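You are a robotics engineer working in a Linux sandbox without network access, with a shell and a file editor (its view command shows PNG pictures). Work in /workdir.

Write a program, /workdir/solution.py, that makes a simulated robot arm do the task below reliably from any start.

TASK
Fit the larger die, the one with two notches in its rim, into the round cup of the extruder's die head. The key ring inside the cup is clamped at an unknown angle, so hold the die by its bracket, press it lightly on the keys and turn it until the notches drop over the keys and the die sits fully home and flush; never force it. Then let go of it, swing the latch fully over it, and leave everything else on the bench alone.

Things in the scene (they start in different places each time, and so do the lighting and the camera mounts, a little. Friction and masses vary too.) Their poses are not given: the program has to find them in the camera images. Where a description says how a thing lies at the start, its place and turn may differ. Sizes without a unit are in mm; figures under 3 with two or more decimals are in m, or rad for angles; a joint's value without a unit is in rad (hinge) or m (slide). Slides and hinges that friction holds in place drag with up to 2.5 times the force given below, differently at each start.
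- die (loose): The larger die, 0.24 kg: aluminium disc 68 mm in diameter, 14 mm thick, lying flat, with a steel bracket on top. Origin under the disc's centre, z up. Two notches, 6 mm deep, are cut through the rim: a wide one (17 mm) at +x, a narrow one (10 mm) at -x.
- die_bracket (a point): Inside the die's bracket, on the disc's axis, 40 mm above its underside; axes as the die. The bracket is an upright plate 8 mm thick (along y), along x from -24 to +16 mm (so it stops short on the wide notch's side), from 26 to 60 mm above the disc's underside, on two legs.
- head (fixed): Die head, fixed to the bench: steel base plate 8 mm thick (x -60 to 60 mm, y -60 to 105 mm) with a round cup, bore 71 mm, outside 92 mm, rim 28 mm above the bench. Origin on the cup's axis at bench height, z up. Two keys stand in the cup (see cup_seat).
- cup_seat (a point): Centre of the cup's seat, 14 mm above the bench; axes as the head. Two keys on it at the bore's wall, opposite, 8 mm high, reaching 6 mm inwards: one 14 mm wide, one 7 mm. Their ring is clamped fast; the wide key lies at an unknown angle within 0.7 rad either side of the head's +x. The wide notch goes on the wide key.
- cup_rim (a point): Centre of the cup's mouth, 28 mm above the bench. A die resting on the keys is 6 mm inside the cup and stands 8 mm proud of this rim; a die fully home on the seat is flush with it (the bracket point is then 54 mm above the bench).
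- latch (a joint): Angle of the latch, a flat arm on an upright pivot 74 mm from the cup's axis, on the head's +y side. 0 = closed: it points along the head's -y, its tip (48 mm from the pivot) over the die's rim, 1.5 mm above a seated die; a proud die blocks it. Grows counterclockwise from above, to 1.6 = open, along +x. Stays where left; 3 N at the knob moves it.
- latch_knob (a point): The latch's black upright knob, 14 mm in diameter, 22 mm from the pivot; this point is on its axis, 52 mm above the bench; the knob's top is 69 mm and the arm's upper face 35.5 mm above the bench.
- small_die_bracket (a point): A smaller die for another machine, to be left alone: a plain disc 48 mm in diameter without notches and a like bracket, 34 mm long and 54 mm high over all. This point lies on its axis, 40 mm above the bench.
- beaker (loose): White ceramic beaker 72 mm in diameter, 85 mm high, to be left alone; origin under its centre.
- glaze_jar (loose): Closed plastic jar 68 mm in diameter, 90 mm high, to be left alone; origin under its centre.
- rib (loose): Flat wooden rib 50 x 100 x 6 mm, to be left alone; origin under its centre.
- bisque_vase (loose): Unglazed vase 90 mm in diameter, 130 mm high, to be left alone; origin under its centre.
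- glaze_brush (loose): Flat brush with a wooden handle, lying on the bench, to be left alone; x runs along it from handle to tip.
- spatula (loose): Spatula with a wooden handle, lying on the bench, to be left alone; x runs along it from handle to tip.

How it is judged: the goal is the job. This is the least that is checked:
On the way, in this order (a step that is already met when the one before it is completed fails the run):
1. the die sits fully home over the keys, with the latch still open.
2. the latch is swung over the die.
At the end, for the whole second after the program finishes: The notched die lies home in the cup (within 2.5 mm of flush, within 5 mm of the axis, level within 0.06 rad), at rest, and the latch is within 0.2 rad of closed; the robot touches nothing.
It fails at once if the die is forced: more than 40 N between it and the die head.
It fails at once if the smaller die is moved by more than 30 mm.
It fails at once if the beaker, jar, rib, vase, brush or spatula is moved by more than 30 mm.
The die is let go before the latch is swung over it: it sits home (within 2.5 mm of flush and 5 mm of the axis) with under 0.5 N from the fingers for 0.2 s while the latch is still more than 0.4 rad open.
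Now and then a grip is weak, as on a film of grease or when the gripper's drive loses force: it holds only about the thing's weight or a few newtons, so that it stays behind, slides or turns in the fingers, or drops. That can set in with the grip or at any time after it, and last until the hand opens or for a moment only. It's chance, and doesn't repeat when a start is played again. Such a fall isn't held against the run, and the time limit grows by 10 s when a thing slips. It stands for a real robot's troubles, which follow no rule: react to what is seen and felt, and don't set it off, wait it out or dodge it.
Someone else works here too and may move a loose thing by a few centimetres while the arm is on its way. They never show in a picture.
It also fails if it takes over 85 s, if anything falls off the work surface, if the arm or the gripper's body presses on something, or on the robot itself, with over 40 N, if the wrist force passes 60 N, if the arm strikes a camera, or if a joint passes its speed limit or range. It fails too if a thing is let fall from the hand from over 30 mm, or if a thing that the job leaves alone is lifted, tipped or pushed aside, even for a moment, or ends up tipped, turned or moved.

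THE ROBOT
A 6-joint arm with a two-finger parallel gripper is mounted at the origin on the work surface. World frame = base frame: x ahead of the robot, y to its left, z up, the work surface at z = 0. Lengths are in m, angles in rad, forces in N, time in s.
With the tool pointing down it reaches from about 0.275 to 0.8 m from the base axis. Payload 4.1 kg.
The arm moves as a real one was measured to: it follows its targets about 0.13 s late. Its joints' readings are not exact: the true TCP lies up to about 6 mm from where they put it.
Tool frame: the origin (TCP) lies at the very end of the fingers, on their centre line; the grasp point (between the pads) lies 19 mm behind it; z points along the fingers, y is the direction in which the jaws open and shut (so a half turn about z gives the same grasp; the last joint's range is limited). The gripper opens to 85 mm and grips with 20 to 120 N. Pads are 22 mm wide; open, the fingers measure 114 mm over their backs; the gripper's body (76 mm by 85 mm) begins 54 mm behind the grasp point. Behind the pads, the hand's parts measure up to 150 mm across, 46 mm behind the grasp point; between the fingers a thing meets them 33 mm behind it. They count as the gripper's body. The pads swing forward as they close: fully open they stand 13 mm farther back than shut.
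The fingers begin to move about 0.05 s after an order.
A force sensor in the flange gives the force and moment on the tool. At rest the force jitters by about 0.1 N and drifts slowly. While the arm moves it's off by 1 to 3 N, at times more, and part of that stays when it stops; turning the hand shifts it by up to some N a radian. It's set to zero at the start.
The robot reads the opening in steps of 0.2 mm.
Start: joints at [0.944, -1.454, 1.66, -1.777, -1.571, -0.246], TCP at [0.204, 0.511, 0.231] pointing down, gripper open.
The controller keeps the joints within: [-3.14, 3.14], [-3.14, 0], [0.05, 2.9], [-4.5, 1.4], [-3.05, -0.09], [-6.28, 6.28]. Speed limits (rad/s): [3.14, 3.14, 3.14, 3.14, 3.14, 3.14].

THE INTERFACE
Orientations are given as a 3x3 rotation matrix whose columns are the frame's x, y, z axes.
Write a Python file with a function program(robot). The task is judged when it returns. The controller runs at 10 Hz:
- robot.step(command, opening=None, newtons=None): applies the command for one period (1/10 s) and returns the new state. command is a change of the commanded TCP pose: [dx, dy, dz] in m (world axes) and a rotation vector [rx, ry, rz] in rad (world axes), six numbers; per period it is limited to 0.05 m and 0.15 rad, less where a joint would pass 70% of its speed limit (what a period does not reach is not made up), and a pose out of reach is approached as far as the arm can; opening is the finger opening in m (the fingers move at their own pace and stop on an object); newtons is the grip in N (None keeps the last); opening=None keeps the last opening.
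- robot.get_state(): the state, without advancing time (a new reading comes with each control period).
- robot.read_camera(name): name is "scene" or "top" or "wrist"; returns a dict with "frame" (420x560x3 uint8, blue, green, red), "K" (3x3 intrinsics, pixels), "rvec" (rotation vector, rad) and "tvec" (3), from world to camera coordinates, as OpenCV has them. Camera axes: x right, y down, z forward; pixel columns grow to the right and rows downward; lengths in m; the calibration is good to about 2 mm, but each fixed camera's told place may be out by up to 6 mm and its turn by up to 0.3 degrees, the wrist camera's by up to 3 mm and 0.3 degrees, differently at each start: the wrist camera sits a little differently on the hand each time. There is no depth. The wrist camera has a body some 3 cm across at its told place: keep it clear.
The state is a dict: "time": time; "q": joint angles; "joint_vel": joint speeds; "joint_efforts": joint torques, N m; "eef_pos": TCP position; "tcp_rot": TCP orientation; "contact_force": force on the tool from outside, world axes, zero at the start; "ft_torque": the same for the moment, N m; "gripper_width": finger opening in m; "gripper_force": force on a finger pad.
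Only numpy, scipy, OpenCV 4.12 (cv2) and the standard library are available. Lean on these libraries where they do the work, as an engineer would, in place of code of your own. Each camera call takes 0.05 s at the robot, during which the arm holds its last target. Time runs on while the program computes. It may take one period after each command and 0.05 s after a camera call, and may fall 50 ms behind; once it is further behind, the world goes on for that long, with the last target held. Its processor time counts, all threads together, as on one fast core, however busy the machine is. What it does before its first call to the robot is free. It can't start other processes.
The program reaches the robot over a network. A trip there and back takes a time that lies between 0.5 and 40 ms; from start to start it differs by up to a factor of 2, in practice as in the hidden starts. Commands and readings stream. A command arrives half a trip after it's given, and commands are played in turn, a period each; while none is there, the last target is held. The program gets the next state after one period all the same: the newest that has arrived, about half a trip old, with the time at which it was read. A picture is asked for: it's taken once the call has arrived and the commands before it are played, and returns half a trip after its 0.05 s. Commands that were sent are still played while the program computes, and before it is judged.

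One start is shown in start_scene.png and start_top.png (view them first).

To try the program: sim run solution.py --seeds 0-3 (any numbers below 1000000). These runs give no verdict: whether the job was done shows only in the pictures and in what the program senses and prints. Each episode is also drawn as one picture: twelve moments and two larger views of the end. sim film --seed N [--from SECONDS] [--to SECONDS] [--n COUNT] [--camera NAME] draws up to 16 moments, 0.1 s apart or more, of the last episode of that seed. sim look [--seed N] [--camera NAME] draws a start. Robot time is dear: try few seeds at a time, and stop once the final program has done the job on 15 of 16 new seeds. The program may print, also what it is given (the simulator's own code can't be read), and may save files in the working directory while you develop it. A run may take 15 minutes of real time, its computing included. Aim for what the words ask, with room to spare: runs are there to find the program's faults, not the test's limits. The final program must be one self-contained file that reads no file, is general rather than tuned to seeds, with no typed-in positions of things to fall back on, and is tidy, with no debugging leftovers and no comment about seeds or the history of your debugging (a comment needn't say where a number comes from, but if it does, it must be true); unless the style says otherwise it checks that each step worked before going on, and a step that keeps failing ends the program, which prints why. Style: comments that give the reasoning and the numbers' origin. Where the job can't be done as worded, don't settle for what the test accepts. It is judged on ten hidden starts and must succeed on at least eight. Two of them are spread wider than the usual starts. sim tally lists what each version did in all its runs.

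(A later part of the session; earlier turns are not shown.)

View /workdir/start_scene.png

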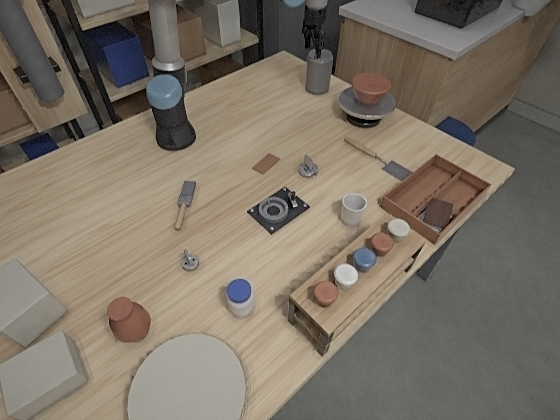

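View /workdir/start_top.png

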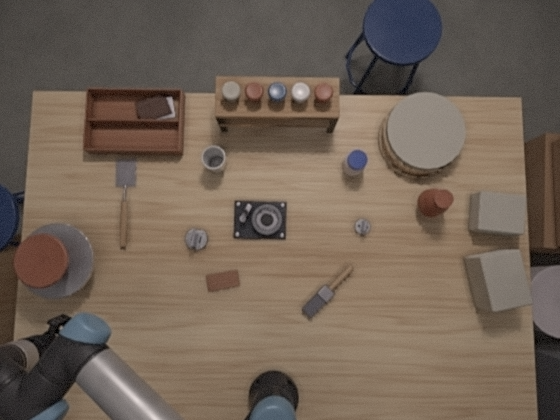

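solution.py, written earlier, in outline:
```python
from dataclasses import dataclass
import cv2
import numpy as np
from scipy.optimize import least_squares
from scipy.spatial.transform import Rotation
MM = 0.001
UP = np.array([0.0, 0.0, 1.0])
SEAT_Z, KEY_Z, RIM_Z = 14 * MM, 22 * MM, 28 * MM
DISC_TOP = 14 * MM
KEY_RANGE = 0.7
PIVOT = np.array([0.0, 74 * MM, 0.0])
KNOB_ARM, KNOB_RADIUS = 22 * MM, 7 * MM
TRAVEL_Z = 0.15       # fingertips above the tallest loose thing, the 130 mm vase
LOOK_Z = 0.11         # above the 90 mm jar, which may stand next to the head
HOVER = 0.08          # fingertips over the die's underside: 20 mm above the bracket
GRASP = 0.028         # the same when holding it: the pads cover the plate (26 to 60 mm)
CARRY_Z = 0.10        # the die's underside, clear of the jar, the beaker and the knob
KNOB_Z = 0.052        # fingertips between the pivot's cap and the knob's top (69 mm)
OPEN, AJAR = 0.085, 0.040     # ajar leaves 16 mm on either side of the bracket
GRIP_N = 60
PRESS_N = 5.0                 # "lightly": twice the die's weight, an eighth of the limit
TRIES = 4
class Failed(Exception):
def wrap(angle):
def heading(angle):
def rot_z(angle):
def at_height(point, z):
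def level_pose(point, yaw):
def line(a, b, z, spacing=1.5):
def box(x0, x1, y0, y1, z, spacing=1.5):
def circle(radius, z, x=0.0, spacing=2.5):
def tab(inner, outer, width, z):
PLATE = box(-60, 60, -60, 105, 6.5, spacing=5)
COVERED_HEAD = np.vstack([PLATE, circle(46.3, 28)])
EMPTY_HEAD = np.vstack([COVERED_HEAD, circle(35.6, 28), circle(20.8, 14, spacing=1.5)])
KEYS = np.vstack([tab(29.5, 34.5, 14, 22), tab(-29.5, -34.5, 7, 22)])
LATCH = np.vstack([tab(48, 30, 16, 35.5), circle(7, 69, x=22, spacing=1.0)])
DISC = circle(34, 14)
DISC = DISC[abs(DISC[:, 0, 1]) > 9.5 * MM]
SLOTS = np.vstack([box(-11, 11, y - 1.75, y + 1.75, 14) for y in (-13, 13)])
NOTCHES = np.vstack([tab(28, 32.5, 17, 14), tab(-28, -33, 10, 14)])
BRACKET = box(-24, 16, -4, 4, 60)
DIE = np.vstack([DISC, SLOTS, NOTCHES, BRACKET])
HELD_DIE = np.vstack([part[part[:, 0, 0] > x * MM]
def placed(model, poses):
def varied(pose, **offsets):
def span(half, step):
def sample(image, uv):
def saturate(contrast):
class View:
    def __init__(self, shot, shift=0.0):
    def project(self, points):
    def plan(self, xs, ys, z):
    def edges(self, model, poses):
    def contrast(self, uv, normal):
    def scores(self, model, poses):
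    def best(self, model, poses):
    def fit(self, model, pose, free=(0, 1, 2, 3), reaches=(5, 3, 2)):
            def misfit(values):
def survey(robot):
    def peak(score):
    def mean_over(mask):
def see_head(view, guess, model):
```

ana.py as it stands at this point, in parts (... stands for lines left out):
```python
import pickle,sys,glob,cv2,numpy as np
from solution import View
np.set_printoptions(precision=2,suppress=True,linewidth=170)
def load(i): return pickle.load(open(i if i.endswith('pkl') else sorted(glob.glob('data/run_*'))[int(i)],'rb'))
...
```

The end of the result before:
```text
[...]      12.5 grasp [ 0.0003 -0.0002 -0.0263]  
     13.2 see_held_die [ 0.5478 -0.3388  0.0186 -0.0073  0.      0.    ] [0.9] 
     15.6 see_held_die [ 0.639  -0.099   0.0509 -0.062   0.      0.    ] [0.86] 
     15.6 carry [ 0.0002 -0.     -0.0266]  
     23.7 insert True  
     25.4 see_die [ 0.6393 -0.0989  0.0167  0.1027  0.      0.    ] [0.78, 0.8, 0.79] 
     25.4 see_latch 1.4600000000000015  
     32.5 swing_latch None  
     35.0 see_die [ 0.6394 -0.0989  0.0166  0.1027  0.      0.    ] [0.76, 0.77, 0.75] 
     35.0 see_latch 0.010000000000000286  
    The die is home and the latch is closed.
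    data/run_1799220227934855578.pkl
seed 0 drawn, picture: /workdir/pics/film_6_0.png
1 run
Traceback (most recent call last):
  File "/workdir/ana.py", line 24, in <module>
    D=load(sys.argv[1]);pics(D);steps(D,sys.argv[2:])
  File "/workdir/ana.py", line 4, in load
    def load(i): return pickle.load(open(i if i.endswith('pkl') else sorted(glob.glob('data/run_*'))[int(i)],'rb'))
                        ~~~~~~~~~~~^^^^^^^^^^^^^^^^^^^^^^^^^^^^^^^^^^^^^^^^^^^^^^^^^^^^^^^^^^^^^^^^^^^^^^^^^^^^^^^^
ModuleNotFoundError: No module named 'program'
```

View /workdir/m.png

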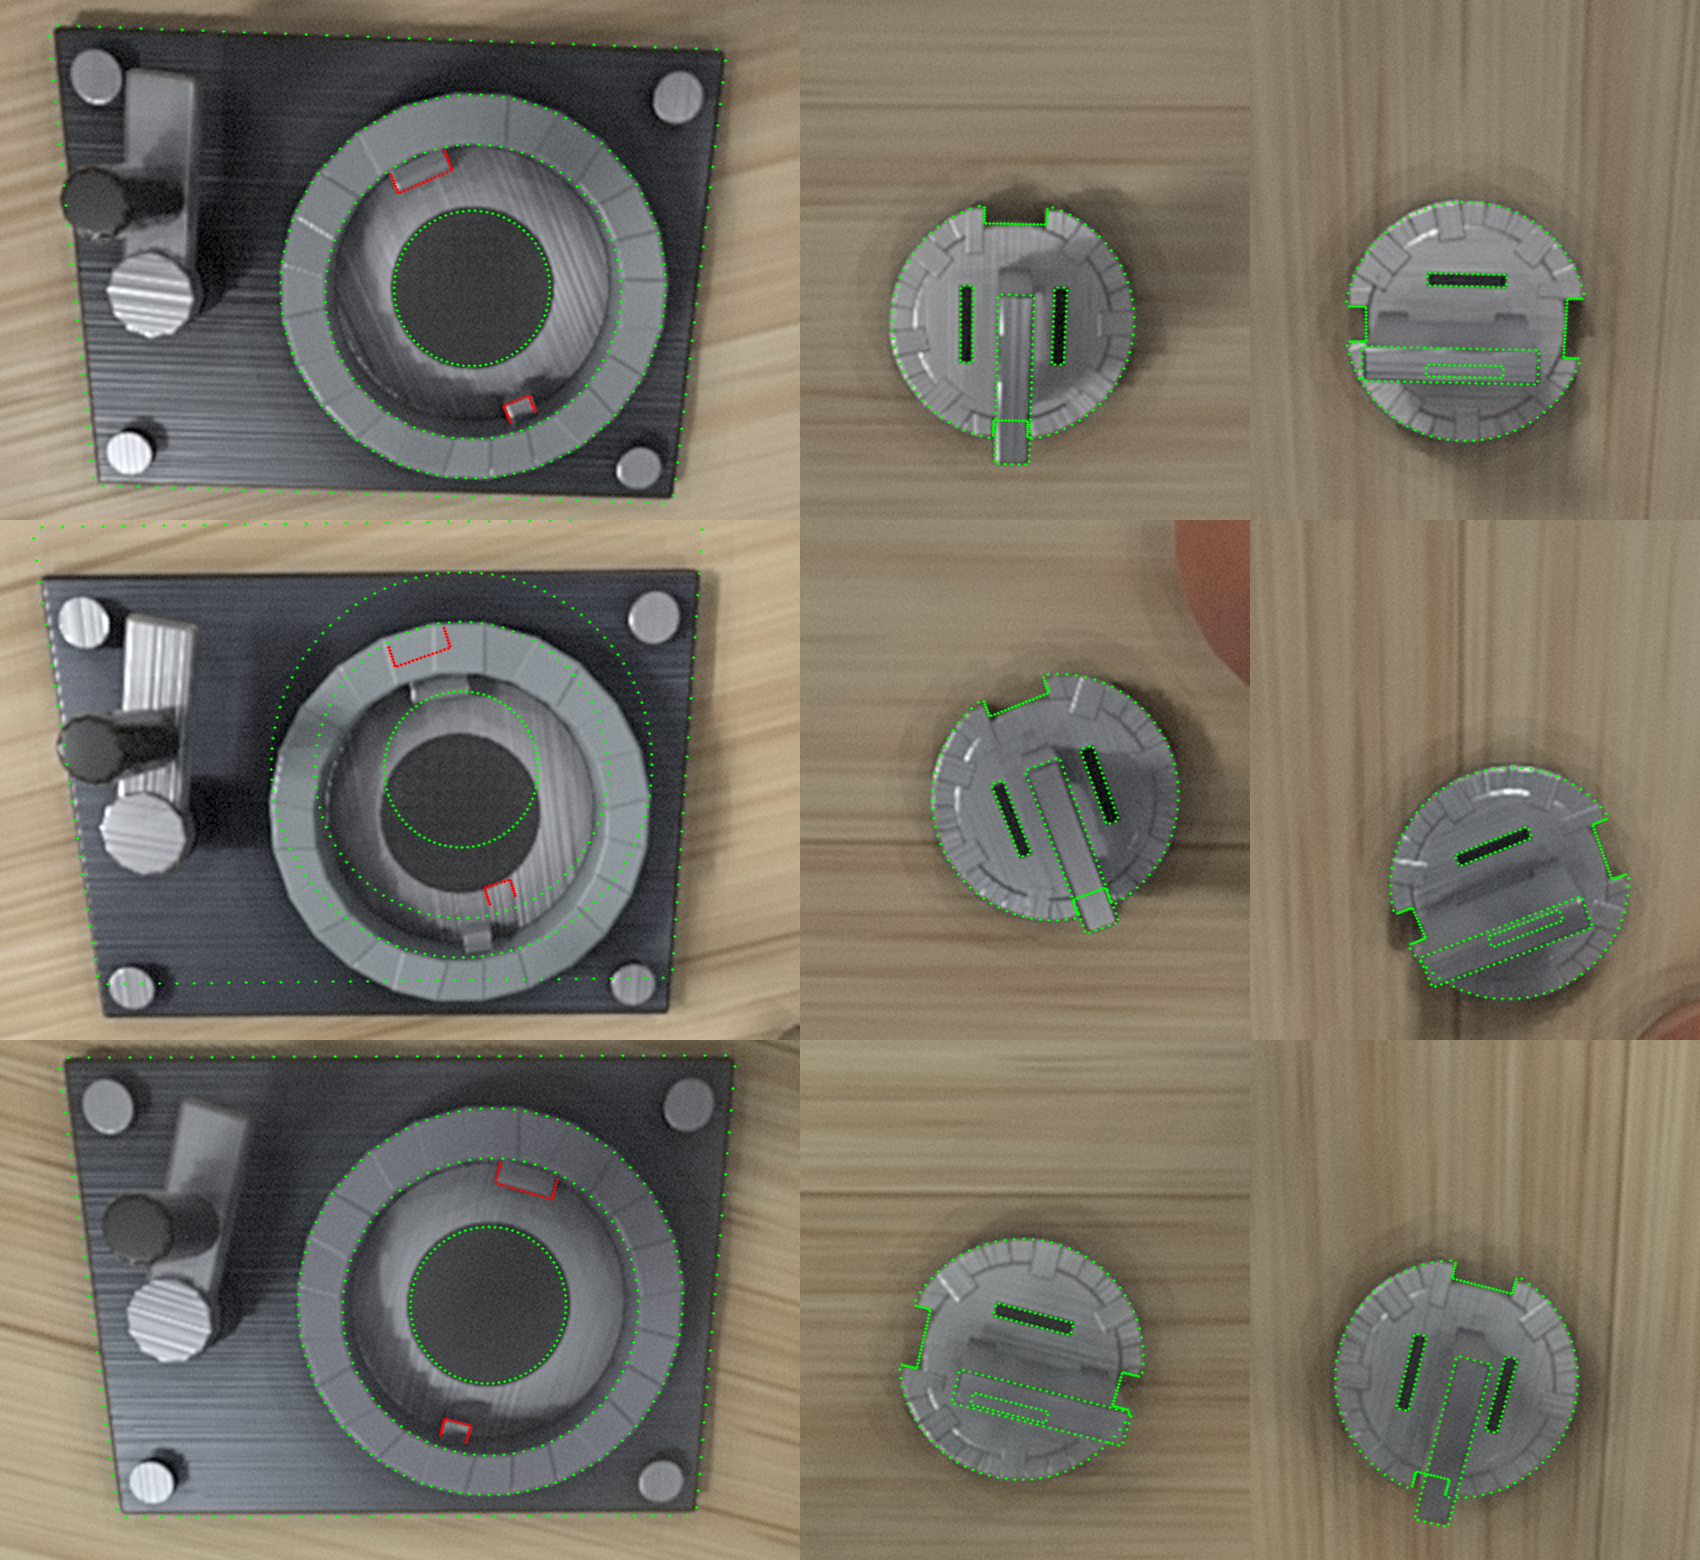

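```bash
cd /workdir; sed -i 's/^from solution import View/import solution;sys.modules["program"]=solution\nfrom solution import View/' ana.py; python3 ana.py -1 grasp insert swing_latch
```

View /workdir/m.png

View /workdir/pics/film_6_0.png

```text
8.1 grasp [ 2.82 -1.76  0.  ] 0.039 [ 509.94 -314.45  150.01] -0.549 [ 4.1  -6.56 -0.23] [-0.2  -0.13 -0.08] 84.9 0.0
8.2 grasp [ 7.06 -4.4   0.  ] 0.097 [ 512.02 -315.79  150.06] -0.52 [ 3.3  -7.03  0.12] [-0.22 -0.06 -0.08] 84.9 0.0
8.3 grasp [ 9.18 -5.72  0.  ] 0.126 [ 517.43 -319.19  150.1 ] -0.445 [ 3.31 -7.1   0.66] [-0.21 -0.08 -0.08] 84.9 0.0
8.4 grasp [ 9.18 -5.72  0.  ] 0.126 [ 525.41 -324.19  150.14] -0.336 [ 3.41 -6.33 -0.18] [-0.19 -0.13 -0.06] 84.9 0.0
8.5 grasp [ 7.06 -4.4   0.  ] 0.097 [ 534.16 -329.66  150.11] -0.216 [ 4.3  -5.   -0.32] [-0.18 -0.16 -0.05] 84.9 0.0
8.6 grasp [ 2.82 -1.76  0.  ] 0.039 [ 541.63 -334.3   150.02] -0.114 [ 4.44 -5.78  0.07] [-0.18 -0.21 -0.04] 84.9 0.0
8.7 grasp [  0.   -0.  -17.7] 0.0 [ 546.16 -337.17  148.86] -0.055 [ 5.12 -4.55  1.78] [-0.18 -0.2  -0.05] 84.9 0.0
8.8 grasp [  0.    -0.   -32.86] 0.0 [ 547.88 -338.29  136.89] -0.035 [ 4.13 -4.39  2.12] [-0.16 -0.17 -0.05] 84.9 0.0
8.9 grasp [  0.   -0.  -17.7] 0.0 [ 548.14 -338.44  111.96] -0.03 [ 2.86 -5.17 -1.04] [-0.16 -0.11 -0.04] 84.9 0.0
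9.0 grasp [0. 0. 0.] 0.0 [ 547.69 -338.04   90.92] -0.029 [ 4.02 -4.67 -1.94] [-0.16 -0.14 -0.05] 84.9 0.0
9.1 grasp [0. 0. 0.] 0.0 [ 547.65 -338.     83.49] -0.028 [ 4.72 -4.31 -0.32] [-0.16 -0.16 -0.06] 84.9 0.0
9.2 grasp [0. 0. 0.] 0.0 [ 547.76 -338.08   82.03] -0.028 [ 4.24 -4.45  0.33] [-0.16 -0.15 -0.05] 84.9 0.0
9.3 grasp [0. 0. 0.] 0.0 [ 547.81 -338.11   81.8 ] -0.028 [ 4.6  -4.35  0.59] [-0.15 -0.15 -0.05] 84.9 0.0
9.6 grasp [-0.03 -0.16  0.11] 0.004 [ 547.82 -338.15   81.76] -0.028 [ 4.41 -4.5   0.49] [-0.15 -0.15 -0.05] 81.6 0.0
9.7 grasp [-0.06 -0.3   0.21] 0.007 [ 547.77 -338.29   81.83] -0.025 [ 4.45 -4.91  0.47] [-0.16 -0.15 -0.05] 68.1 0.0
9.8 grasp [-0.03 -0.16  0.11] 0.004 [ 547.76 -338.47   81.99] -0.019 [ 4.29 -5.08  0.21] [-0.17 -0.15 -0.05] 53.6 0.0
9.9 grasp [0. 0. 0.] 0.0 [ 547.72 -338.67   82.12] -0.015 [ 4.44 -4.97  0.34] [-0.17 -0.16 -0.06] 40.4 0.0
10.0 grasp [0. 0. 0.] 0.0 [ 547.71 -338.74   82.17] -0.013 [ 4.35 -4.96  0.69] [-0.18 -0.15 -0.06] 40.1 0.0
10.1 grasp [ 0.    0.   -0.76] 0.0 [ 547.71 -338.75   82.12] -0.013 [ 4.36 -4.67  0.73] [-0.16 -0.14 -0.05] 40.1 0.0
10.2 grasp [ 0.    0.   -2.12] 0.0 [ 547.74 -338.77   81.58] -0.013 [ 4.61 -4.65  0.62] [-0.16 -0.15 -0.05] 40.1 0.0
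10.3 grasp [ 0.    0.   -3.26] 0.0 [ 547.75 -338.78   79.97] -0.013 [ 4.63 -5.06  0.3 ] [-0.18 -0.15 -0.05] 40.1 0.0
10.4 grasp [ 0.    0.   -4.17] 0.0 [ 547.75 -338.78   77.19] -0.013 [ 4.05 -4.38  0.2 ] [-0.15 -0.14 -0.06] 40.1 0.0
10.5 grasp [ 0.    0.   -4.85] 0.0 [ 547.74 -338.79   73.41] -0.013 [ 4.62 -3.83  0.2 ] [-0.13 -0.15 -0.06] 40.1 0.0
10.6 grasp [ 0.    0.   -5.31] 0.0 [ 547.74 -338.78   68.88] -0.013 [ 4.4  -4.44  0.54] [-0.15 -0.15 -0.06] 40.1 0.0
10.7 grasp [ 0.    0.   -5.53] 0.0 [ 547.74 -338.77   63.78] -0.013 [ 5.01 -4.52  0.68] [-0.15 -0.16 -0.06] 40.1 0.0
10.8 grasp [ 0.    0.   -5.53] 0.0 [ 547.73 -338.77   58.39] -0.013 [ 3.77 -4.65  0.5 ] [-0.14 -0.15 -0.05] 40.1 0.0
10.9 grasp [ 0.    0.   -5.31] 0.0 [ 547.72 -338.77   52.89] -0.013 [ 4.26 -4.23  0.58] [-0.14 -0.15 -0.05] 40.1 0.0
11.0 grasp [ 0.    0.   -4.85] 0.0 [ 547.72 -338.76   47.53] -0.013 [ 4.8  -4.66 -0.37] [-0.15 -0.16 -0.06] 40.1 0.0
11.1 grasp [ 0.    0.   -4.17] 0.0 [ 547.71 -338.75   42.53] -0.013 [ 4.07 -4.89 -0.87] [-0.16 -0.13 -0.05] 40.1 0.0
11.2 grasp [ 0.    0.   -3.26] 0.0 [ 547.7  -338.74   38.13] -0.013 [ 4.04 -4.36 -0.82] [-0.17 -0.14 -0.05] 40.1 0.0
11.3 grasp [ 0.    0.   -2.12] 0.0 [ 547.68 -338.73   34.53] -0.013 [ 3.71 -4.59 -0.45] [-0.17 -0.12 -0.05] 40.1 0.0
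11.4 grasp [ 0.    0.   -0.76] 0.0 [ 547.68 -338.72   32.  ] -0.013 [ 3.74 -4.3  -0.06] [-0.13 -0.13 -0.05] 40.1 0.0
11.5 grasp [0. 0. 0.] 0.0 [ 547.68 -338.72   30.67] -0.013 [ 4.22 -4.32 -0.79] [-0.15 -0.15 -0.05] 36.4 0.0
11.6 grasp [0. 0. 0.] 0.0 [ 547.69 -338.74   30.27] -0.013 [ 4.43 -4.21 -0.35] [-0.14 -0.15 -0.06] 21.8 0.0
11.7 grasp [0. 0. 0.] 0.0 [ 547.71 -338.78   30.22] -0.013 [ 1.82 -1.38 12.72] [0.6  0.45 0.04] 7.1 57.6
11.8 grasp [0. 0. 0.] 0.0 [ 547.76 -338.81   30.3 ] -0.013 [ 4.87 -4.24  0.96] [-0.17 -0.14 -0.04] 7.1 60.0
11.9 grasp [0. 0. 0.] 0.0 [ 547.76 -338.8    30.29] -0.013 [ 4.5  -4.25  1.05] [-0.15 -0.14 -0.05] 7.1 60.0
12.0 grasp [0. 0. 0.] 0.0 [ 547.75 -338.8    30.27] -0.013 [ 4.98 -4.54  0.73] [-0.2  -0.22 -0.05] 7.5 43.3
12.1 grasp [0. 0. 0.] 0.0 [ 547.74 -338.79   30.24] -0.013 [ 4.72 -4.63  0.43] [-0.2  -0.2  -0.06] 7.5 34.8
15.8 insert [ 0.02 -0.02 -2.7 ] 0.0 [638.75 -98.9   77.01] -0.065 [ 4.43 -4.74 -2.49] [-0.17 -0.15 -0.05] 7.5 34.3
15.9 insert [ 0.05 -0.05 -5.93] 0.0 [638.82 -98.95  75.14] -0.065 [ 4.27 -4.35 -1.96] [-0.14 -0.14 -0.05] 7.5 34.3
16.0 insert [ 0.05 -0.05 -5.93] 0.0 [638.85 -98.99  70.63] -0.065 [ 4.46 -4.11 -2.36] [-0.15 -0.15 -0.04] 7.5 34.3
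16.1 insert [ 0.02 -0.02 -2.7 ] 0.0 [638.8  -99.02  65.15] -0.065 [ 4.91 -4.49 -2.85] [-0.14 -0.16 -0.05] 7.5 34.3
16.2 insert [0. 0. 0.] 0.0 [638.76 -99.02  61.43] -0.065 [ 4.63 -5.03 -2.92] [-0.17 -0.16 -0.06] 7.5 34.3
16.3 insert [0. 0. 0.] 0.0 [638.79 -99.04  60.18] -0.065 [ 4.1  -4.61 -2.3 ] [-0.16 -0.15 -0.05] 7.5 34.3
16.4 insert [0. 0. 0.] 0.0 [638.83 -99.05  59.96] -0.065 [ 3.88 -4.77 -1.86] [-0.16 -0.14 -0.06] 7.5 34.3
16.5 insert [0. 0. 0.] 0.0 [638.84 -99.05  59.92] -0.065 [ 4.14 -4.84 -2.01] [-0.16 -0.15 -0.05] 7.5 34.3
16.6 insert [0. 0. 0.] 0.0 [638.85 -99.05  59.92] -0.065 [ 4.11 -4.65 -1.91] [-0.17 -0.15 -0.05] 7.5 34.3
16.7 insert [ 0.   0.  -0.3] 0.0 [638.86 -99.04  59.9 ] -0.065 [ 3.94 -4.61 -2.13] [-0.16 -0.14 -0.05] 7.5 34.3
16.8 insert [ 0.   0.  -0.3] 0.0 [638.86 -99.06  59.72] -0.065 [ 4.05 -4.77 -2.26] [-0.17 -0.15 -0.06] 7.5 34.3
16.9 insert [ 0.   0.  -0.3] 0.0 [638.85 -99.04  59.44] -0.065 [ 4.58 -4.89 -2.03] [-0.17 -0.15 -0.06] 7.5 34.3
17.0 insert [ 0.   0.  -0.3] 0.0 [638.85 -99.06  59.14] -0.065 [ 4.62 -4.99 -2.08] [-0.17 -0.15 -0.06] 7.5 34.3
17.1 insert [ 0.   0.  -0.3] 0.0 [638.85 -99.06  58.85] -0.065 [ 4.5  -4.86 -1.66] [-0.16 -0.16 -0.06] 7.5 34.3
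17.2 insert [ 0.    0.   -0.28] 0.0 [638.85 -99.05  58.54] -0.065 [ 4.27 -4.82 -2.13] [-0.16 -0.15 -0.06] 7.5 34.3
17.3 insert [ 0.   0.  -0.3] 0.0 [638.85 -99.06  58.25] -0.065 [ 4.48 -4.81 -2.19] [-0.17 -0.16 -0.06] 7.5 34.3
17.4 insert [ 0.   0.  -0.3] 0.0 [638.85 -99.05  57.96] -0.065 [ 4.61 -5.3  -2.31] [-0.18 -0.16 -0.05] 7.5 34.3
17.5 insert [ 0.   0.  -0.3] 0.0 [638.86 -99.04  57.67] -0.065 [ 4.22 -5.57 -2.73] [-0.2  -0.15 -0.06] 7.5 34.3
17.6 insert [ 0.   0.  -0.3] 0.0 [638.84 -99.05  57.35] -0.065 [ 4.01 -5.51 -2.92] [-0.19 -0.13 -0.05] 7.5 34.3
17.7 insert [ 0.   0.  -0.3] 0.0 [638.85 -99.06  57.07] -0.065 [ 3.64 -5.36 -3.07] [-0.2  -0.13 -0.06] 7.5 34.3
17.8 insert [ 0.   0.  -0.3] 0.0 [638.85 -99.04  56.76] -0.065 [ 3.77 -5.02 -2.78] [-0.17 -0.13 -0.05] 7.5 34.3
17.9 insert [ 0.   0.  -0.3] 0.0 [638.85 -99.05  56.46] -0.065 [ 3.83 -4.76 -2.97] [-0.17 -0.14 -0.05] 7.5 34.3
18.0 insert [ 0.   0.  -0.3] 0.0 [638.85 -99.04  56.16] -0.065 [ 4.01 -4.84 -2.64] [-0.18 -0.15 -0.06] 7.5 34.3
18.1 insert [ 0.   0.  -0.3] 0.0 [638.85 -99.05  55.87] -0.065 [ 4.56 -4.65 -2.51] [-0.15 -0.16 -0.05] 7.5 34.3
18.2 insert [ 0.   0.  -0.3] 0.0 [638.85 -99.05  55.57] -0.065 [ 4.5  -4.79 -2.74] [-0.16 -0.16 -0.05] 7.5 34.3
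18.3 insert [ 0.   0.  -0.3] 0.0 [638.86 -99.05  55.27] -0.065 [ 4.67 -4.88 -2.8 ] [-0.17 -0.16 -0.05] 7.5 34.3
18.4 insert [ 0.   0.  -0.3] 0.0 [638.84 -99.06  54.95] -0.065 [ 4.67 -4.87 -2.41] [-0.18 -0.16 -0.05] 7.5 34.3
18.5 insert [ 0.   0.  -0.3] 0.0 [638.85 -99.05  54.66] -0.065 [ 4.55 -5.32 -2.4 ] [-0.18 -0.17 -0.06] 7.5 34.3
18.6 insert [ 0.   0.  -0.3] 0.0 [638.85 -99.05  54.37] -0.065 [ 4.62 -5.19 -2.01] [-0.17 -0.16 -0.06] 7.5 34.3
18.7 insert [ 0.   0.  -0.3] 0.0 [638.86 -99.05  54.07] -0.065 [ 4.22 -4.77 -2.22] [-0.16 -0.16 -0.06] 7.5 34.3
18.8 insert [ 0.   0.  -0.3] 0.0 [638.85 -99.05  53.76] -0.065 [ 4.32 -4.65 -2.35] [-0.16 -0.15 -0.05] 7.5 34.3
18.9 insert [ 0.   0.  -0.3] 0.0 [638.85 -99.05  53.47] -0.065 [ 4.72 -5.05 -2.38] [-0.18 -0.16 -0.06] 7.5 34.3
19.0 insert [ 0.   0.  -0.3] 0.0 [638.85 -99.04  53.16] -0.065 [ 4.73 -5.28 -2.64] [-0.19 -0.16 -0.06] 7.5 34.3
19.1 insert [ 0.   0.  -0.3] 0.0 [638.85 -99.05  52.85] -0.065 [ 4.72 -5.24 -2.5 ] [-0.18 -0.17 -0.06] 7.5 34.3
19.2 insert [ 0.   0.  -0.3] 0.0 [638.85 -99.05  52.56] -0.065 [ 4.47 -5.02 -2.35] [-0.17 -0.15 -0.06] 7.5 34.3
19.3 insert [ 0.   0.  -0.3] 0.0 [638.85 -99.05  52.27] -0.065 [ 4.21 -4.7  -1.38] [-0.15 -0.11 -0.05] 7.5 34.5
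19.4 insert [ 0.    0.   -0.27] 0.0 [638.98 -99.09  52.2 ] -0.065 [ 3.47 -4.43  1.31] [-0.08  0.07 -0.06] 7.5 34.9
19.5 insert [-0.  -0.  -0.1] 0.012 [639.07 -99.12  52.13] -0.064 [ 3.53 -4.36  2.87] [-0.05  0.08 -0.08] 7.5 35.2
19.6 insert [-0.   -0.   -0.01] 0.012 [639.18 -99.17  52.12] -0.056 [ 4.88 -4.02  3.69] [-0.09 -0.08 -0.1 ] 7.5 35.3
19.7 insert [-0.   -0.    0.04] 0.012 [639.22 -99.19  52.1 ] -0.045 [ 4.41 -4.1   4.09] [-0.14 -0.15 -0.09] 7.5 35.3
19.8 insert [-0.   -0.    0.06] 0.012 [639.22 -99.21  52.11] -0.034 [ 4.81 -4.39  3.63] [-0.16 -0.18 -0.09] 7.5 35.2
19.9 insert [-0.   -0.    0.04] 0.012 [639.2  -99.2   52.11] -0.022 [ 4.19 -4.36  2.68] [-0.17 -0.18 -0.09] 7.5 35.2
20.0 insert [-0.   -0.   -0.02] 0.012 [639.17 -99.19  52.11] -0.01 [ 4.38 -4.54  2.94] [-0.16 -0.18 -0.08] 7.5 35.2
20.1 insert [-0.   -0.   -0.01] 0.012 [639.17 -99.19  52.11] 0.002 [ 4.36 -3.52  2.42] [-0.13 -0.17 -0.08] 7.5 35.2
20.2 insert [-0.   -0.   -0.04] 0.012 [639.16 -99.18  52.09] 0.014 [ 4.44 -4.02  2.65] [-0.14 -0.17 -0.08] 7.5 35.1
20.3 insert [-0.   -0.   -0.02] 0.012 [639.16 -99.19  52.06] 0.026 [ 4.1  -4.6   2.43] [-0.15 -0.16 -0.08] 7.5 35.1
20.4 insert [-0.   -0.   -0.04] 0.012 [639.16 -99.2   52.04] 0.038 [ 4.48 -4.72  2.36] [-0.18 -0.17 -0.08] 7.5 35.1
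20.5 insert [-0.   -0.   -0.04] 0.012 [639.16 -99.2   52.  ] 0.05 [ 5.07 -4.35  2.08] [-0.16 -0.21 -0.08] 7.5 35.1
20.6 insert [-0.   -0.   -0.06] 0.012 [639.15 -99.19  51.94] 0.062 [ 5.03 -3.83  2.1 ] [-0.14 -0.21 -0.08] 7.5 35.1
20.7 insert [-0.   -0.   -0.06] 0.012 [639.12 -99.18  51.85] 0.074 [ 5.06 -4.09  1.04] [-0.14 -0.21 -0.08] 7.5 35.0
20.8 insert [ 0.   -0.   -0.12] 0.012 [639.01 -99.12  51.62] 0.086 [ 4.34 -4.13 -2.16] [-0.26 -0.24 -0.01] 7.5 34.3
20.9 insert [ 0.   0.  -0.3] 0.0 [638.87 -99.12  51.29] 0.097 [ 3.95 -4.03 -2.21] [-0.16 -0.14 -0.04] 7.5 34.3
21.0 insert [ 0.   0.  -0.3] 0.0 [638.85 -99.08  51.01] 0.102 [ 3.89 -3.85 -2.28] [-0.13 -0.14 -0.03] 7.5 34.3
21.1 insert [ 0.   0.  -0.3] 0.0 [638.85 -99.08  50.73] 0.103 [ 4.03 -3.89 -2.38] [-0.13 -0.14 -0.04] 7.5 34.3
21.2 insert [ 0.   0.  -0.3] 0.0 [638.85 -99.08  50.42] 0.103 [ 3.87 -3.47 -2.15] [-0.13 -0.14 -0.04] 7.5 34.3
21.3 insert [ 0.   0.  -0.3] 0.0 [638.84 -99.08  50.12] 0.103 [ 3.98 -3.15 -2.  ] [-0.12 -0.14 -0.05] 7.5 34.3
21.4 insert [ 0.   0.  -0.3] 0.0 [638.85 -99.08  49.83] 0.103 [ 3.91 -3.35 -1.95] [-0.11 -0.13 -0.04] 7.5 34.3
21.5 insert [ 0.   0.  -0.3] 0.0 [638.84 -99.08  49.52] 0.103 [ 3.98 -3.14 -2.15] [-0.11 -0.14 -0.05] 7.5 34.3
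21.6 insert [ 0.   0.  -0.3] 0.0 [638.85 -99.08  49.23] 0.103 [ 4.12 -3.18 -2.58] [-0.12 -0.15 -0.04] 7.5 34.3
21.7 insert [ 0.   0.  -0.3] 0.0 [638.84 -99.08  48.92] 0.103 [ 4.34 -3.16 -2.85] [-0.12 -0.15 -0.05] 7.5 34.3
21.8 insert [ 0.   0.  -0.3] 0.0 [638.84 -99.07  48.62] 0.103 [ 4.59 -2.97 -2.51] [-0.11 -0.15 -0.04] 7.5 34.3
21.9 insert [ 0.   0.  -0.3] 0.0 [638.85 -99.08  48.34] 0.103 [ 4.35 -3.25 -2.  ] [-0.12 -0.16 -0.04] 7.5 34.3
22.0 insert [ 0.   0.  -0.3] 0.0 [638.84 -99.07  48.02] 0.103 [ 4.08 -3.18 -2.22] [-0.1  -0.15 -0.05] 7.5 34.3
22.1 insert [ 0.   0.  -0.3] 0.0 [638.85 -99.09  47.73] 0.103 [ 4.22 -3.26 -2.05] [-0.11 -0.15 -0.04] 7.5 34.3
22.2 insert [ 0.   0.  -0.3] 0.0 [638.84 -99.08  47.43] 0.103 [ 4.26 -3.33 -2.53] [-0.12 -0.15 -0.05] 7.5 34.3
22.3 insert [ 0.   0.  -0.3] 0.0 [638.84 -99.09  47.13] 0.103 [ 4.12 -3.21 -2.48] [-0.11 -0.14 -0.05] 7.5 34.3
22.4 insert [ 0.   0.  -0.3] 0.0 [638.84 -99.08  46.83] 0.103 [ 4.28 -3.09 -2.33] [-0.1  -0.15 -0.05] 7.5 34.3
22.5 insert [ 0.   0.  -0.3] 0.0 [638.84 -99.08  46.53] 0.103 [ 4.2  -3.33 -2.21] [-0.11 -0.15 -0.05] 7.5 34.3
22.6 insert [ 0.   0.  -0.3] 0.0 [638.85 -99.08  46.23] 0.103 [ 4.34 -3.32 -2.37] [-0.12 -0.15 -0.05] 7.5 34.3
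22.7 insert [ 0.   0.  -0.3] 0.0 [638.84 -99.08  45.92] 0.103 [ 4.38 -3.54 -2.62] [-0.12 -0.15 -0.04] 7.5 34.3
22.8 insert [ 0.   0.  -0.3] 0.0 [638.84 -99.07  45.63] 0.103 [ 4.58 -3.53 -2.75] [-0.12 -0.16 -0.05] 7.5 34.3
22.9 insert [ 0.   0.  -0.3] 0.0 [638.84 -99.08  45.32] 0.103 [ 4.49 -2.99 -2.47] [-0.1  -0.16 -0.05] 7.5 34.3
23.0 insert [ 0.   0.  -0.3] 0.0 [638.85 -99.09  45.03] 0.103 [ 4.33 -3.51 -2.33] [-0.12 -0.16 -0.05] 7.5 34.3
23.1 insert [ 0.   0.  -0.3] 0.0 [638.84 -99.08  44.72] 0.103 [ 4.34 -3.88 -2.2 ] [-0.13 -0.16 -0.05] 7.5 34.3
23.2 insert [ 0.   0.  -0.3] 0.0 [638.84 -99.08  44.43] 0.103 [ 3.99 -3.72 -2.47] [-0.13 -0.15 -0.05] 7.5 34.3
23.3 insert [ 0.   0.  -0.3] 0.0 [638.94 -99.11  44.28] 0.103 [ 3.37 -3.5   0.67] [-0.1  -0.01 -0.05] 7.5 34.7
23.4 insert [ 0.    0.   -0.14] 0.0 [639.05 -99.15  44.23] 0.103 [ 2.94 -3.23  3.19] [-0.03  0.17 -0.06] 7.5 35.2
23.5 insert [0.   0.   0.01] 0.0 [639.11 -99.16  44.17] 0.103 [ 3.02 -2.97  3.79] [ 0.02  0.17 -0.04] 7.5 35.3
23.6 insert [0.   0.   0.05] 0.0 [639.12 -99.15  44.15] 0.103 [ 3.05 -2.97  3.7 ] [ 0.02  0.17 -0.04] 7.5 35.3
23.7 insert [0.   0.   0.04] 0.0 [639.11 -99.15  44.14] 0.103 [ 3.09 -3.09  3.65] [-0.    0.1  -0.05] 7.5 35.3
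25.6 swing_ [ 8.82  5.1  -2.08] -0.012 [596.81 -85.65 109.88] -0.296 [ 3.47 -6.78  0.29] [-0.27 -0.04 -0.07] 81.6 0.0
25.7 swing_ [21.02 12.16 -4.96] -0.027 [603.31 -82.11 108.48] -0.305 [ 1.75 -6.88  0.59] [-0.32  0.06 -0.06] 68.1 0.0
25.8 swing_ [25.09 14.52 -5.92] -0.033 [619.48 -73.1  104.97] -0.326 [ 3.01 -6.98  0.03] [-0.28 -0.02 -0.07] 53.6 0.0
25.9 swing_ [21.02 12.16 -4.96] -0.027 [641.64 -60.45  99.82] -0.354 [ 3.89 -6.66  0.15] [-0.22 -0.15 -0.07] 38.2 0.0
26.0 swing_ [ 8.82  5.1  -2.08] -0.012 [662.59 -48.1   94.62] -0.381 [ 5.19 -5.94 -0.45] [-0.12 -0.32 -0.07] 28.0 0.0
26.1 swing_ [0. 0. 0.] 0.0 [675.32 -40.27  91.21] -0.397 [ 5.96 -6.32 -0.24] [-0.13 -0.31 -0.08] 28.0 0.0
26.2 swing_ [0. 0. 0.] 0.0 [679.6  -37.62  90.11] -0.403 [ 3.99 -6.71 -0.47] [-0.21 -0.17 -0.08] 28.0 0.0
26.3 swing_ [0. 0. 0.] 0.0 [680.62 -37.11  89.96] -0.405 [ 3.64 -6.93 -0.68] [-0.24 -0.13 -0.06] 28.0 0.0
26.4 swing_ [0. 0. 0.] 0.0 [680.83 -37.02  89.98] -0.405 [ 3.61 -7.2  -0.69] [-0.26 -0.13 -0.07] 28.0 0.0
26.5 swing_ [0. 0. 0.] 0.0 [680.87 -37.01  89.99] -0.406 [ 3.52 -6.96 -0.44] [-0.25 -0.12 -0.07] 28.0 0.0
26.6 swing_ [ 0.   0.  -1.2] 0.0 [680.9  -37.01  89.92] -0.406 [ 3.6 -7.4 -0.5] [-0.25 -0.11 -0.07] 28.0 0.0
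26.7 swing_ [ 0.    0.   -3.21] 0.0 [680.93 -37.02  89.07] -0.406 [ 3.71 -7.27 -0.12] [-0.25 -0.13 -0.07] 28.0 0.0
26.8 swing_ [ 0.    0.   -4.64] 0.0 [680.95 -37.02  86.63] -0.406 [ 3.77 -7.47  0.25] [-0.25 -0.15 -0.07] 28.0 0.0
26.9 swing_ [ 0.   0.  -5.5] 0.0 [680.95 -37.01  82.63] -0.406 [ 3.91 -6.14  0.05] [-0.23 -0.14 -0.08] 28.0 0.0
27.0 swing_ [ 0.    0.   -5.79] 0.0 [680.94 -37.02  77.58] -0.406 [ 4.81 -6.65  0.18] [-0.21 -0.17 -0.08] 28.0 0.0
27.1 swing_ [ 0.   0.  -5.5] 0.0 [680.92 -37.01  71.99] -0.406 [ 4.54 -6.67 -0.53] [-0.23 -0.16 -0.07] 28.0 0.0
27.2 swing_ [ 0.    0.   -4.64] 0.0 [680.9  -37.01  66.45] -0.406 [ 4.25 -6.26 -0.06] [-0.21 -0.15 -0.07] 28.0 0.0
27.3 swing_ [ 0.    0.   -3.21] 0.0 [680.87 -37.    61.56] -0.406 [ 4.94 -6.13 -0.51] [-0.23 -0.15 -0.07] 28.0 0.0
27.4 swing_ [ 0.   0.  -1.2] 0.0 [680.84 -36.99  57.86] -0.406 [ 4.57 -6.39  0.32] [-0.23 -0.16 -0.07] 28.0 0.0
27.5 swing_ [0. 0. 0.] 0.0 [680.83 -36.99  55.87] -0.406 [ 4.35 -6.23  0.32] [-0.21 -0.15 -0.08] 28.0 0.0
27.6 swing_ [0. 0. 0.] 0.0 [680.86 -37.    55.25] -0.406 [ 4.1  -6.3   0.45] [-0.2  -0.14 -0.07] 28.0 0.0
27.7 swing_ [0. 0. 0.] 0.0 [680.88 -37.01  55.15] -0.406 [ 3.97 -6.25  0.2 ] [-0.21 -0.14 -0.07] 28.0 0.0
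27.8 swing_ [0. 0. 0.] 0.0 [680.89 -37.01  55.13] -0.406 [ 3.85 -6.37  0.28] [-0.22 -0.13 -0.07] 28.0 0.0
27.9 swing_ [-0.2  -0.48 -0.  ] 0.0 [680.88 -37.09  55.14] -0.406 [ 3.84 -6.42  0.28] [-0.21 -0.13 -0.07] 28.0 0.0
28.0 swing_ [-0.51 -1.19 -0.  ] 0.0 [680.73 -37.4   55.13] -0.406 [ 4.16 -6.28  0.29] [-0.2  -0.14 -0.06] 28.0 0.0
28.1 swing_ [-0.66 -1.55 -0.  ] 0.0 [680.33 -38.3   55.13] -0.406 [ 4.27 -5.84  0.37] [-0.2  -0.14 -0.06] 28.0 0.0
28.2 swing_ [-0.66 -1.55 -0.  ] 0.0 [679.75 -39.64  55.12] -0.406 [ 4.   -6.46 -0.28] [-0.22 -0.14 -0.07] 28.0 0.0
28.3 swing_ [-0.51 -1.19 -0.  ] 0.0 [679.12 -41.13  55.13] -0.406 [ 4.49 -6.44  0.27] [-0.21 -0.15 -0.07] 28.0 0.0
28.4 swing_ [-0.2  -0.48 -0.  ] 0.0 [678.57 -42.41  55.12] -0.406 [ 4.57 -6.37  0.36] [-0.22 -0.16 -0.08] 28.0 0.0
28.5 swing_ [-0.94 -1.02 -0.  ] -0.06 [678.19 -43.21  55.12] -0.411 [ 4.84 -5.84 -0.11] [ 0.05 -0.24 -0.08] 28.0 0.6
28.6 swing_ [-1.   -0.96  0.  ] -0.06 [677.62 -43.43  55.14] -0.448 [ 7.    0.09 -0.68] [ 1.47 -0.7  -0.06] 28.0 3.3
28.7 swing_ [-1.05 -0.9   0.  ] -0.06 [676.77 -44.17  55.14] -0.502 [ 7.28 -0.18 -0.57] [ 1.45 -0.94 -0.07] 28.0 3.5
28.8 swing_ [-1.1  -0.84  0.  ] -0.06 [675.8  -45.08  55.15] -0.561 [ 7.12 -1.4  -1.78] [ 1.38 -1.1  -0.07] 28.0 3.6
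28.9 swing_ [-1.15 -0.77  0.  ] -0.06 [674.75 -45.97  55.15] -0.621 [ 8.86 -1.81 -1.21] [ 1.28 -1.27 -0.09] 28.0 3.7
29.0 swing_ [-1.2 -0.7 -0. ] -0.06 [673.65 -46.8   55.15] -0.681 [ 9.31 -1.31 -1.43] [ 1.2  -1.4  -0.08] 28.0 3.7
29.1 swing_ [-1.24 -0.62  0.  ] -0.06 [672.49 -47.57  55.14] -0.741 [ 9.61 -2.91 -1.53] [ 1.08 -1.5  -0.09] 28.0 3.7
29.2 swing_ [-1.27 -0.55  0.  ] -0.06 [671.3  -48.27  55.15] -0.801 [ 8.97 -4.28 -2.85] [ 0.97 -1.59 -0.1 ] 28.0 3.7
29.3 swing_ [-1.3  -0.47  0.  ] -0.06 [670.05 -48.9   55.14] -0.861 [ 9.64 -4.71 -1.93] [ 0.86 -1.66 -0.1 ] 28.0 3.7
29.4 swing_ [-1.33 -0.39  0.  ] -0.06 [668.78 -49.44  55.14] -0.921 [ 9.4  -5.03 -2.75] [ 0.75 -1.72 -0.1 ] 28.0 3.7
29.5 swing_ [-1.35 -0.31  0.  ] -0.06 [667.47 -49.92  55.14] -0.981 [ 8.8  -4.4  -3.77] [ 0.67 -1.75 -0.1 ] 28.0 3.7
29.6 swing_ [-1.37 -0.23  0.  ] -0.06 [666.12 -50.31  55.12] -1.041 [ 9.6  -5.74 -4.61] [ 0.54 -1.81 -0.1 ] 28.0 3.7
29.7 swing_ [-1.38 -0.15  0.  ] -0.06 [664.77 -50.62  55.12] -1.101 [ 9.17 -6.24 -3.81] [ 0.47 -1.82 -0.1 ] 28.0 3.7
29.8 swing_ [-1.38 -0.07  0.  ] -0.06 [663.4  -50.85  55.12] -1.161 [ 9.29 -6.43 -3.35] [ 0.38 -1.83 -0.09] 28.0 3.7
29.9 swing_ [-1.38  0.02  0.  ] -0.06 [662.02 -50.98  55.11] -1.221 [ 9.08 -7.72 -4.24] [ 0.27 -1.82 -0.1 ] 28.0 3.6
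30.0 swing_ [-1.38  0.1   0.  ] -0.06 [660.63 -51.02  55.1 ] -1.281 [ 8.74 -8.55 -3.9 ] [ 0.19 -1.84 -0.11] 28.0 3.6
30.1 swing_ [-1.37  0.18  0.  ] -0.06 [659.24 -51.    55.09] -1.341 [ 8.01 -8.18 -3.53] [ 0.15 -1.81 -0.09] 28.0 3.6
30.2 swing_ [-1.36  0.27  0.  ] -0.06 [657.86 -50.86  55.08] -1.401 [ 8.15 -8.39 -4.58] [ 0.1 -1.8 -0.1] 28.0 3.5
30.3 swing_ [-1.34  0.35  0.  ] -0.06 [656.49 -50.67  55.08] -1.461 [ 7.89 -9.82 -4.56] [-0.01 -1.8  -0.09] 28.0 3.5
30.4 swing_ [-1.32  0.43  0.  ] -0.06 [655.13 -50.38  55.06] -1.521 [  7.94 -10.12  -4.63] [-0.05 -1.8  -0.1 ] 28.0 3.5
30.5 swing_ [-1.29  0.5   0.  ] -0.06 [653.8  -50.01  55.06] -1.581 [  6.94 -10.7   -4.47] [-0.1  -1.76 -0.09] 28.0 3.4
30.6 swing_ [-1.26  0.58  0.  ] -0.06 [652.49 -49.48  55.04] -1.641 [  5.8  -10.42  -5.24] [-0.03 -1.71 -0.08] 28.0 3.3
30.7 swing_ [-0.31  0.16  0.  ] -0.015 [651.28 -49.01  55.03] -1.697 [ 5.31 -9.37 -4.79] [-0.05 -1.66 -0.07] 28.0 3.2
30.8 swing_ [-0.31  0.16  0.  ] -0.015 [650.59 -48.71  55.03] -1.729 [  5.82 -10.01  -3.97] [-0.06 -1.62 -0.07] 28.0 3.1
30.9 swing_ [-0.3   0.17  0.  ] -0.015 [650.19 -48.52  55.02] -1.748 [  5.2  -10.36  -4.09] [-0.06 -1.6  -0.07] 28.0 3.0
31.0 swing_ [-0.3   0.17 -0.  ] -0.015 [649.87 -48.34  55.01] -1.764 [  5.73 -10.4   -4.93] [-0.07 -1.61 -0.07] 28.0 3.0
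31.1 swing_ [-0.3   0.18  0.  ] -0.015 [649.57 -48.18  55.01] -1.779 [  5.44 -10.2   -4.46] [-0.06 -1.6  -0.07] 28.0 3.0
31.2 swing_ [-0.3   0.18  0.  ] -0.015 [649.26 -48.    55.01] -1.794 [  5.98 -10.29  -5.04] [-0.08 -1.6  -0.07] 28.0 3.0
31.3 swing_ [-0.29  0.18  0.  ] -0.015 [648.97 -47.84  55.01] -1.809 [  5.61 -10.26  -5.02] [-0.08 -1.6  -0.07] 28.0 3.0
31.4 swing_ [-0.29  0.19  0.  ] -0.015 [648.67 -47.65  55.01] -1.824 [  5.13 -10.54  -5.06] [-0.09 -1.59 -0.07] 28.0 3.0
31.5 swing_ [-0.29  0.19  0.  ] -0.015 [648.37 -47.47  55.  ] -1.839 [  4.9  -10.05  -4.89] [-0.08 -1.59 -0.06] 28.0 3.0
31.6 swing_ [-0.28  0.2   0.  ] -0.015 [648.09 -47.28  55.  ] -1.854 [  4.45 -10.26  -4.34] [-0.11 -1.58 -0.06] 28.0 3.0
31.7 swing_ [-0.28  0.2   0.  ] -0.015 [647.8  -47.09  55.  ] -1.869 [  4.75 -10.22  -4.78] [-0.1  -1.59 -0.06] 28.0 3.0
31.8 swing_ [-0.28  0.21  0.  ] -0.015 [647.58 -46.89  55.02] -1.884 [ 7.11 -9.82 -5.83] [-0.08 -2.08 -0.04] 28.0 3.9
31.9 swing_ [-0.28  0.21  0.  ] -0.015 [647.49 -46.67  55.05] -1.899 [ 10.05 -10.13  -7.87] [-0.09 -2.91 -0.03] 28.0 5.3
32.0 swing_ [-0.27  0.21 -0.  ] -0.015 [647.4  -46.45  55.08] -1.914 [13.01 -9.93 -8.7 ] [-0.1  -3.69 -0.01] 28.0 6.7
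32.1 swing_ [0. 0. 0.] 0.0 [647.33 -46.25  55.11] -1.928 [ 15.62 -10.49 -10.35] [-0.14 -4.4   0.  ] 28.0 8.0
32.2 swing_ [0. 0. 0.] 0.0 [647.33 -46.17  55.12] -1.933 [ 16.06 -10.5  -10.8 ] [-0.14 -4.61  0.  ] 28.0 8.4
32.3 swing_ [ 1.7  -0.65  0.  ] 0.0 [647.4  -46.2   55.09] -1.935 [ 14.32 -10.2  -10.2 ] [-0.04 -4.18  0.  ] 28.0 7.6
32.4 swing_ [ 3.15 -1.2   0.  ] 0.0 [647.99 -46.55  54.96] -1.935 [ 0.24 -9.73 -1.01] [-0.04 -0.53 -0.06] 28.0 0.9
32.5 swing_ [ 1.7  -0.65  0.  ] 0.0 [649.96 -47.75  55.1 ] -1.936 [ -2.43 -11.4   -0.15] [-0.39  0.08 -0.11] 28.0 0.0
```

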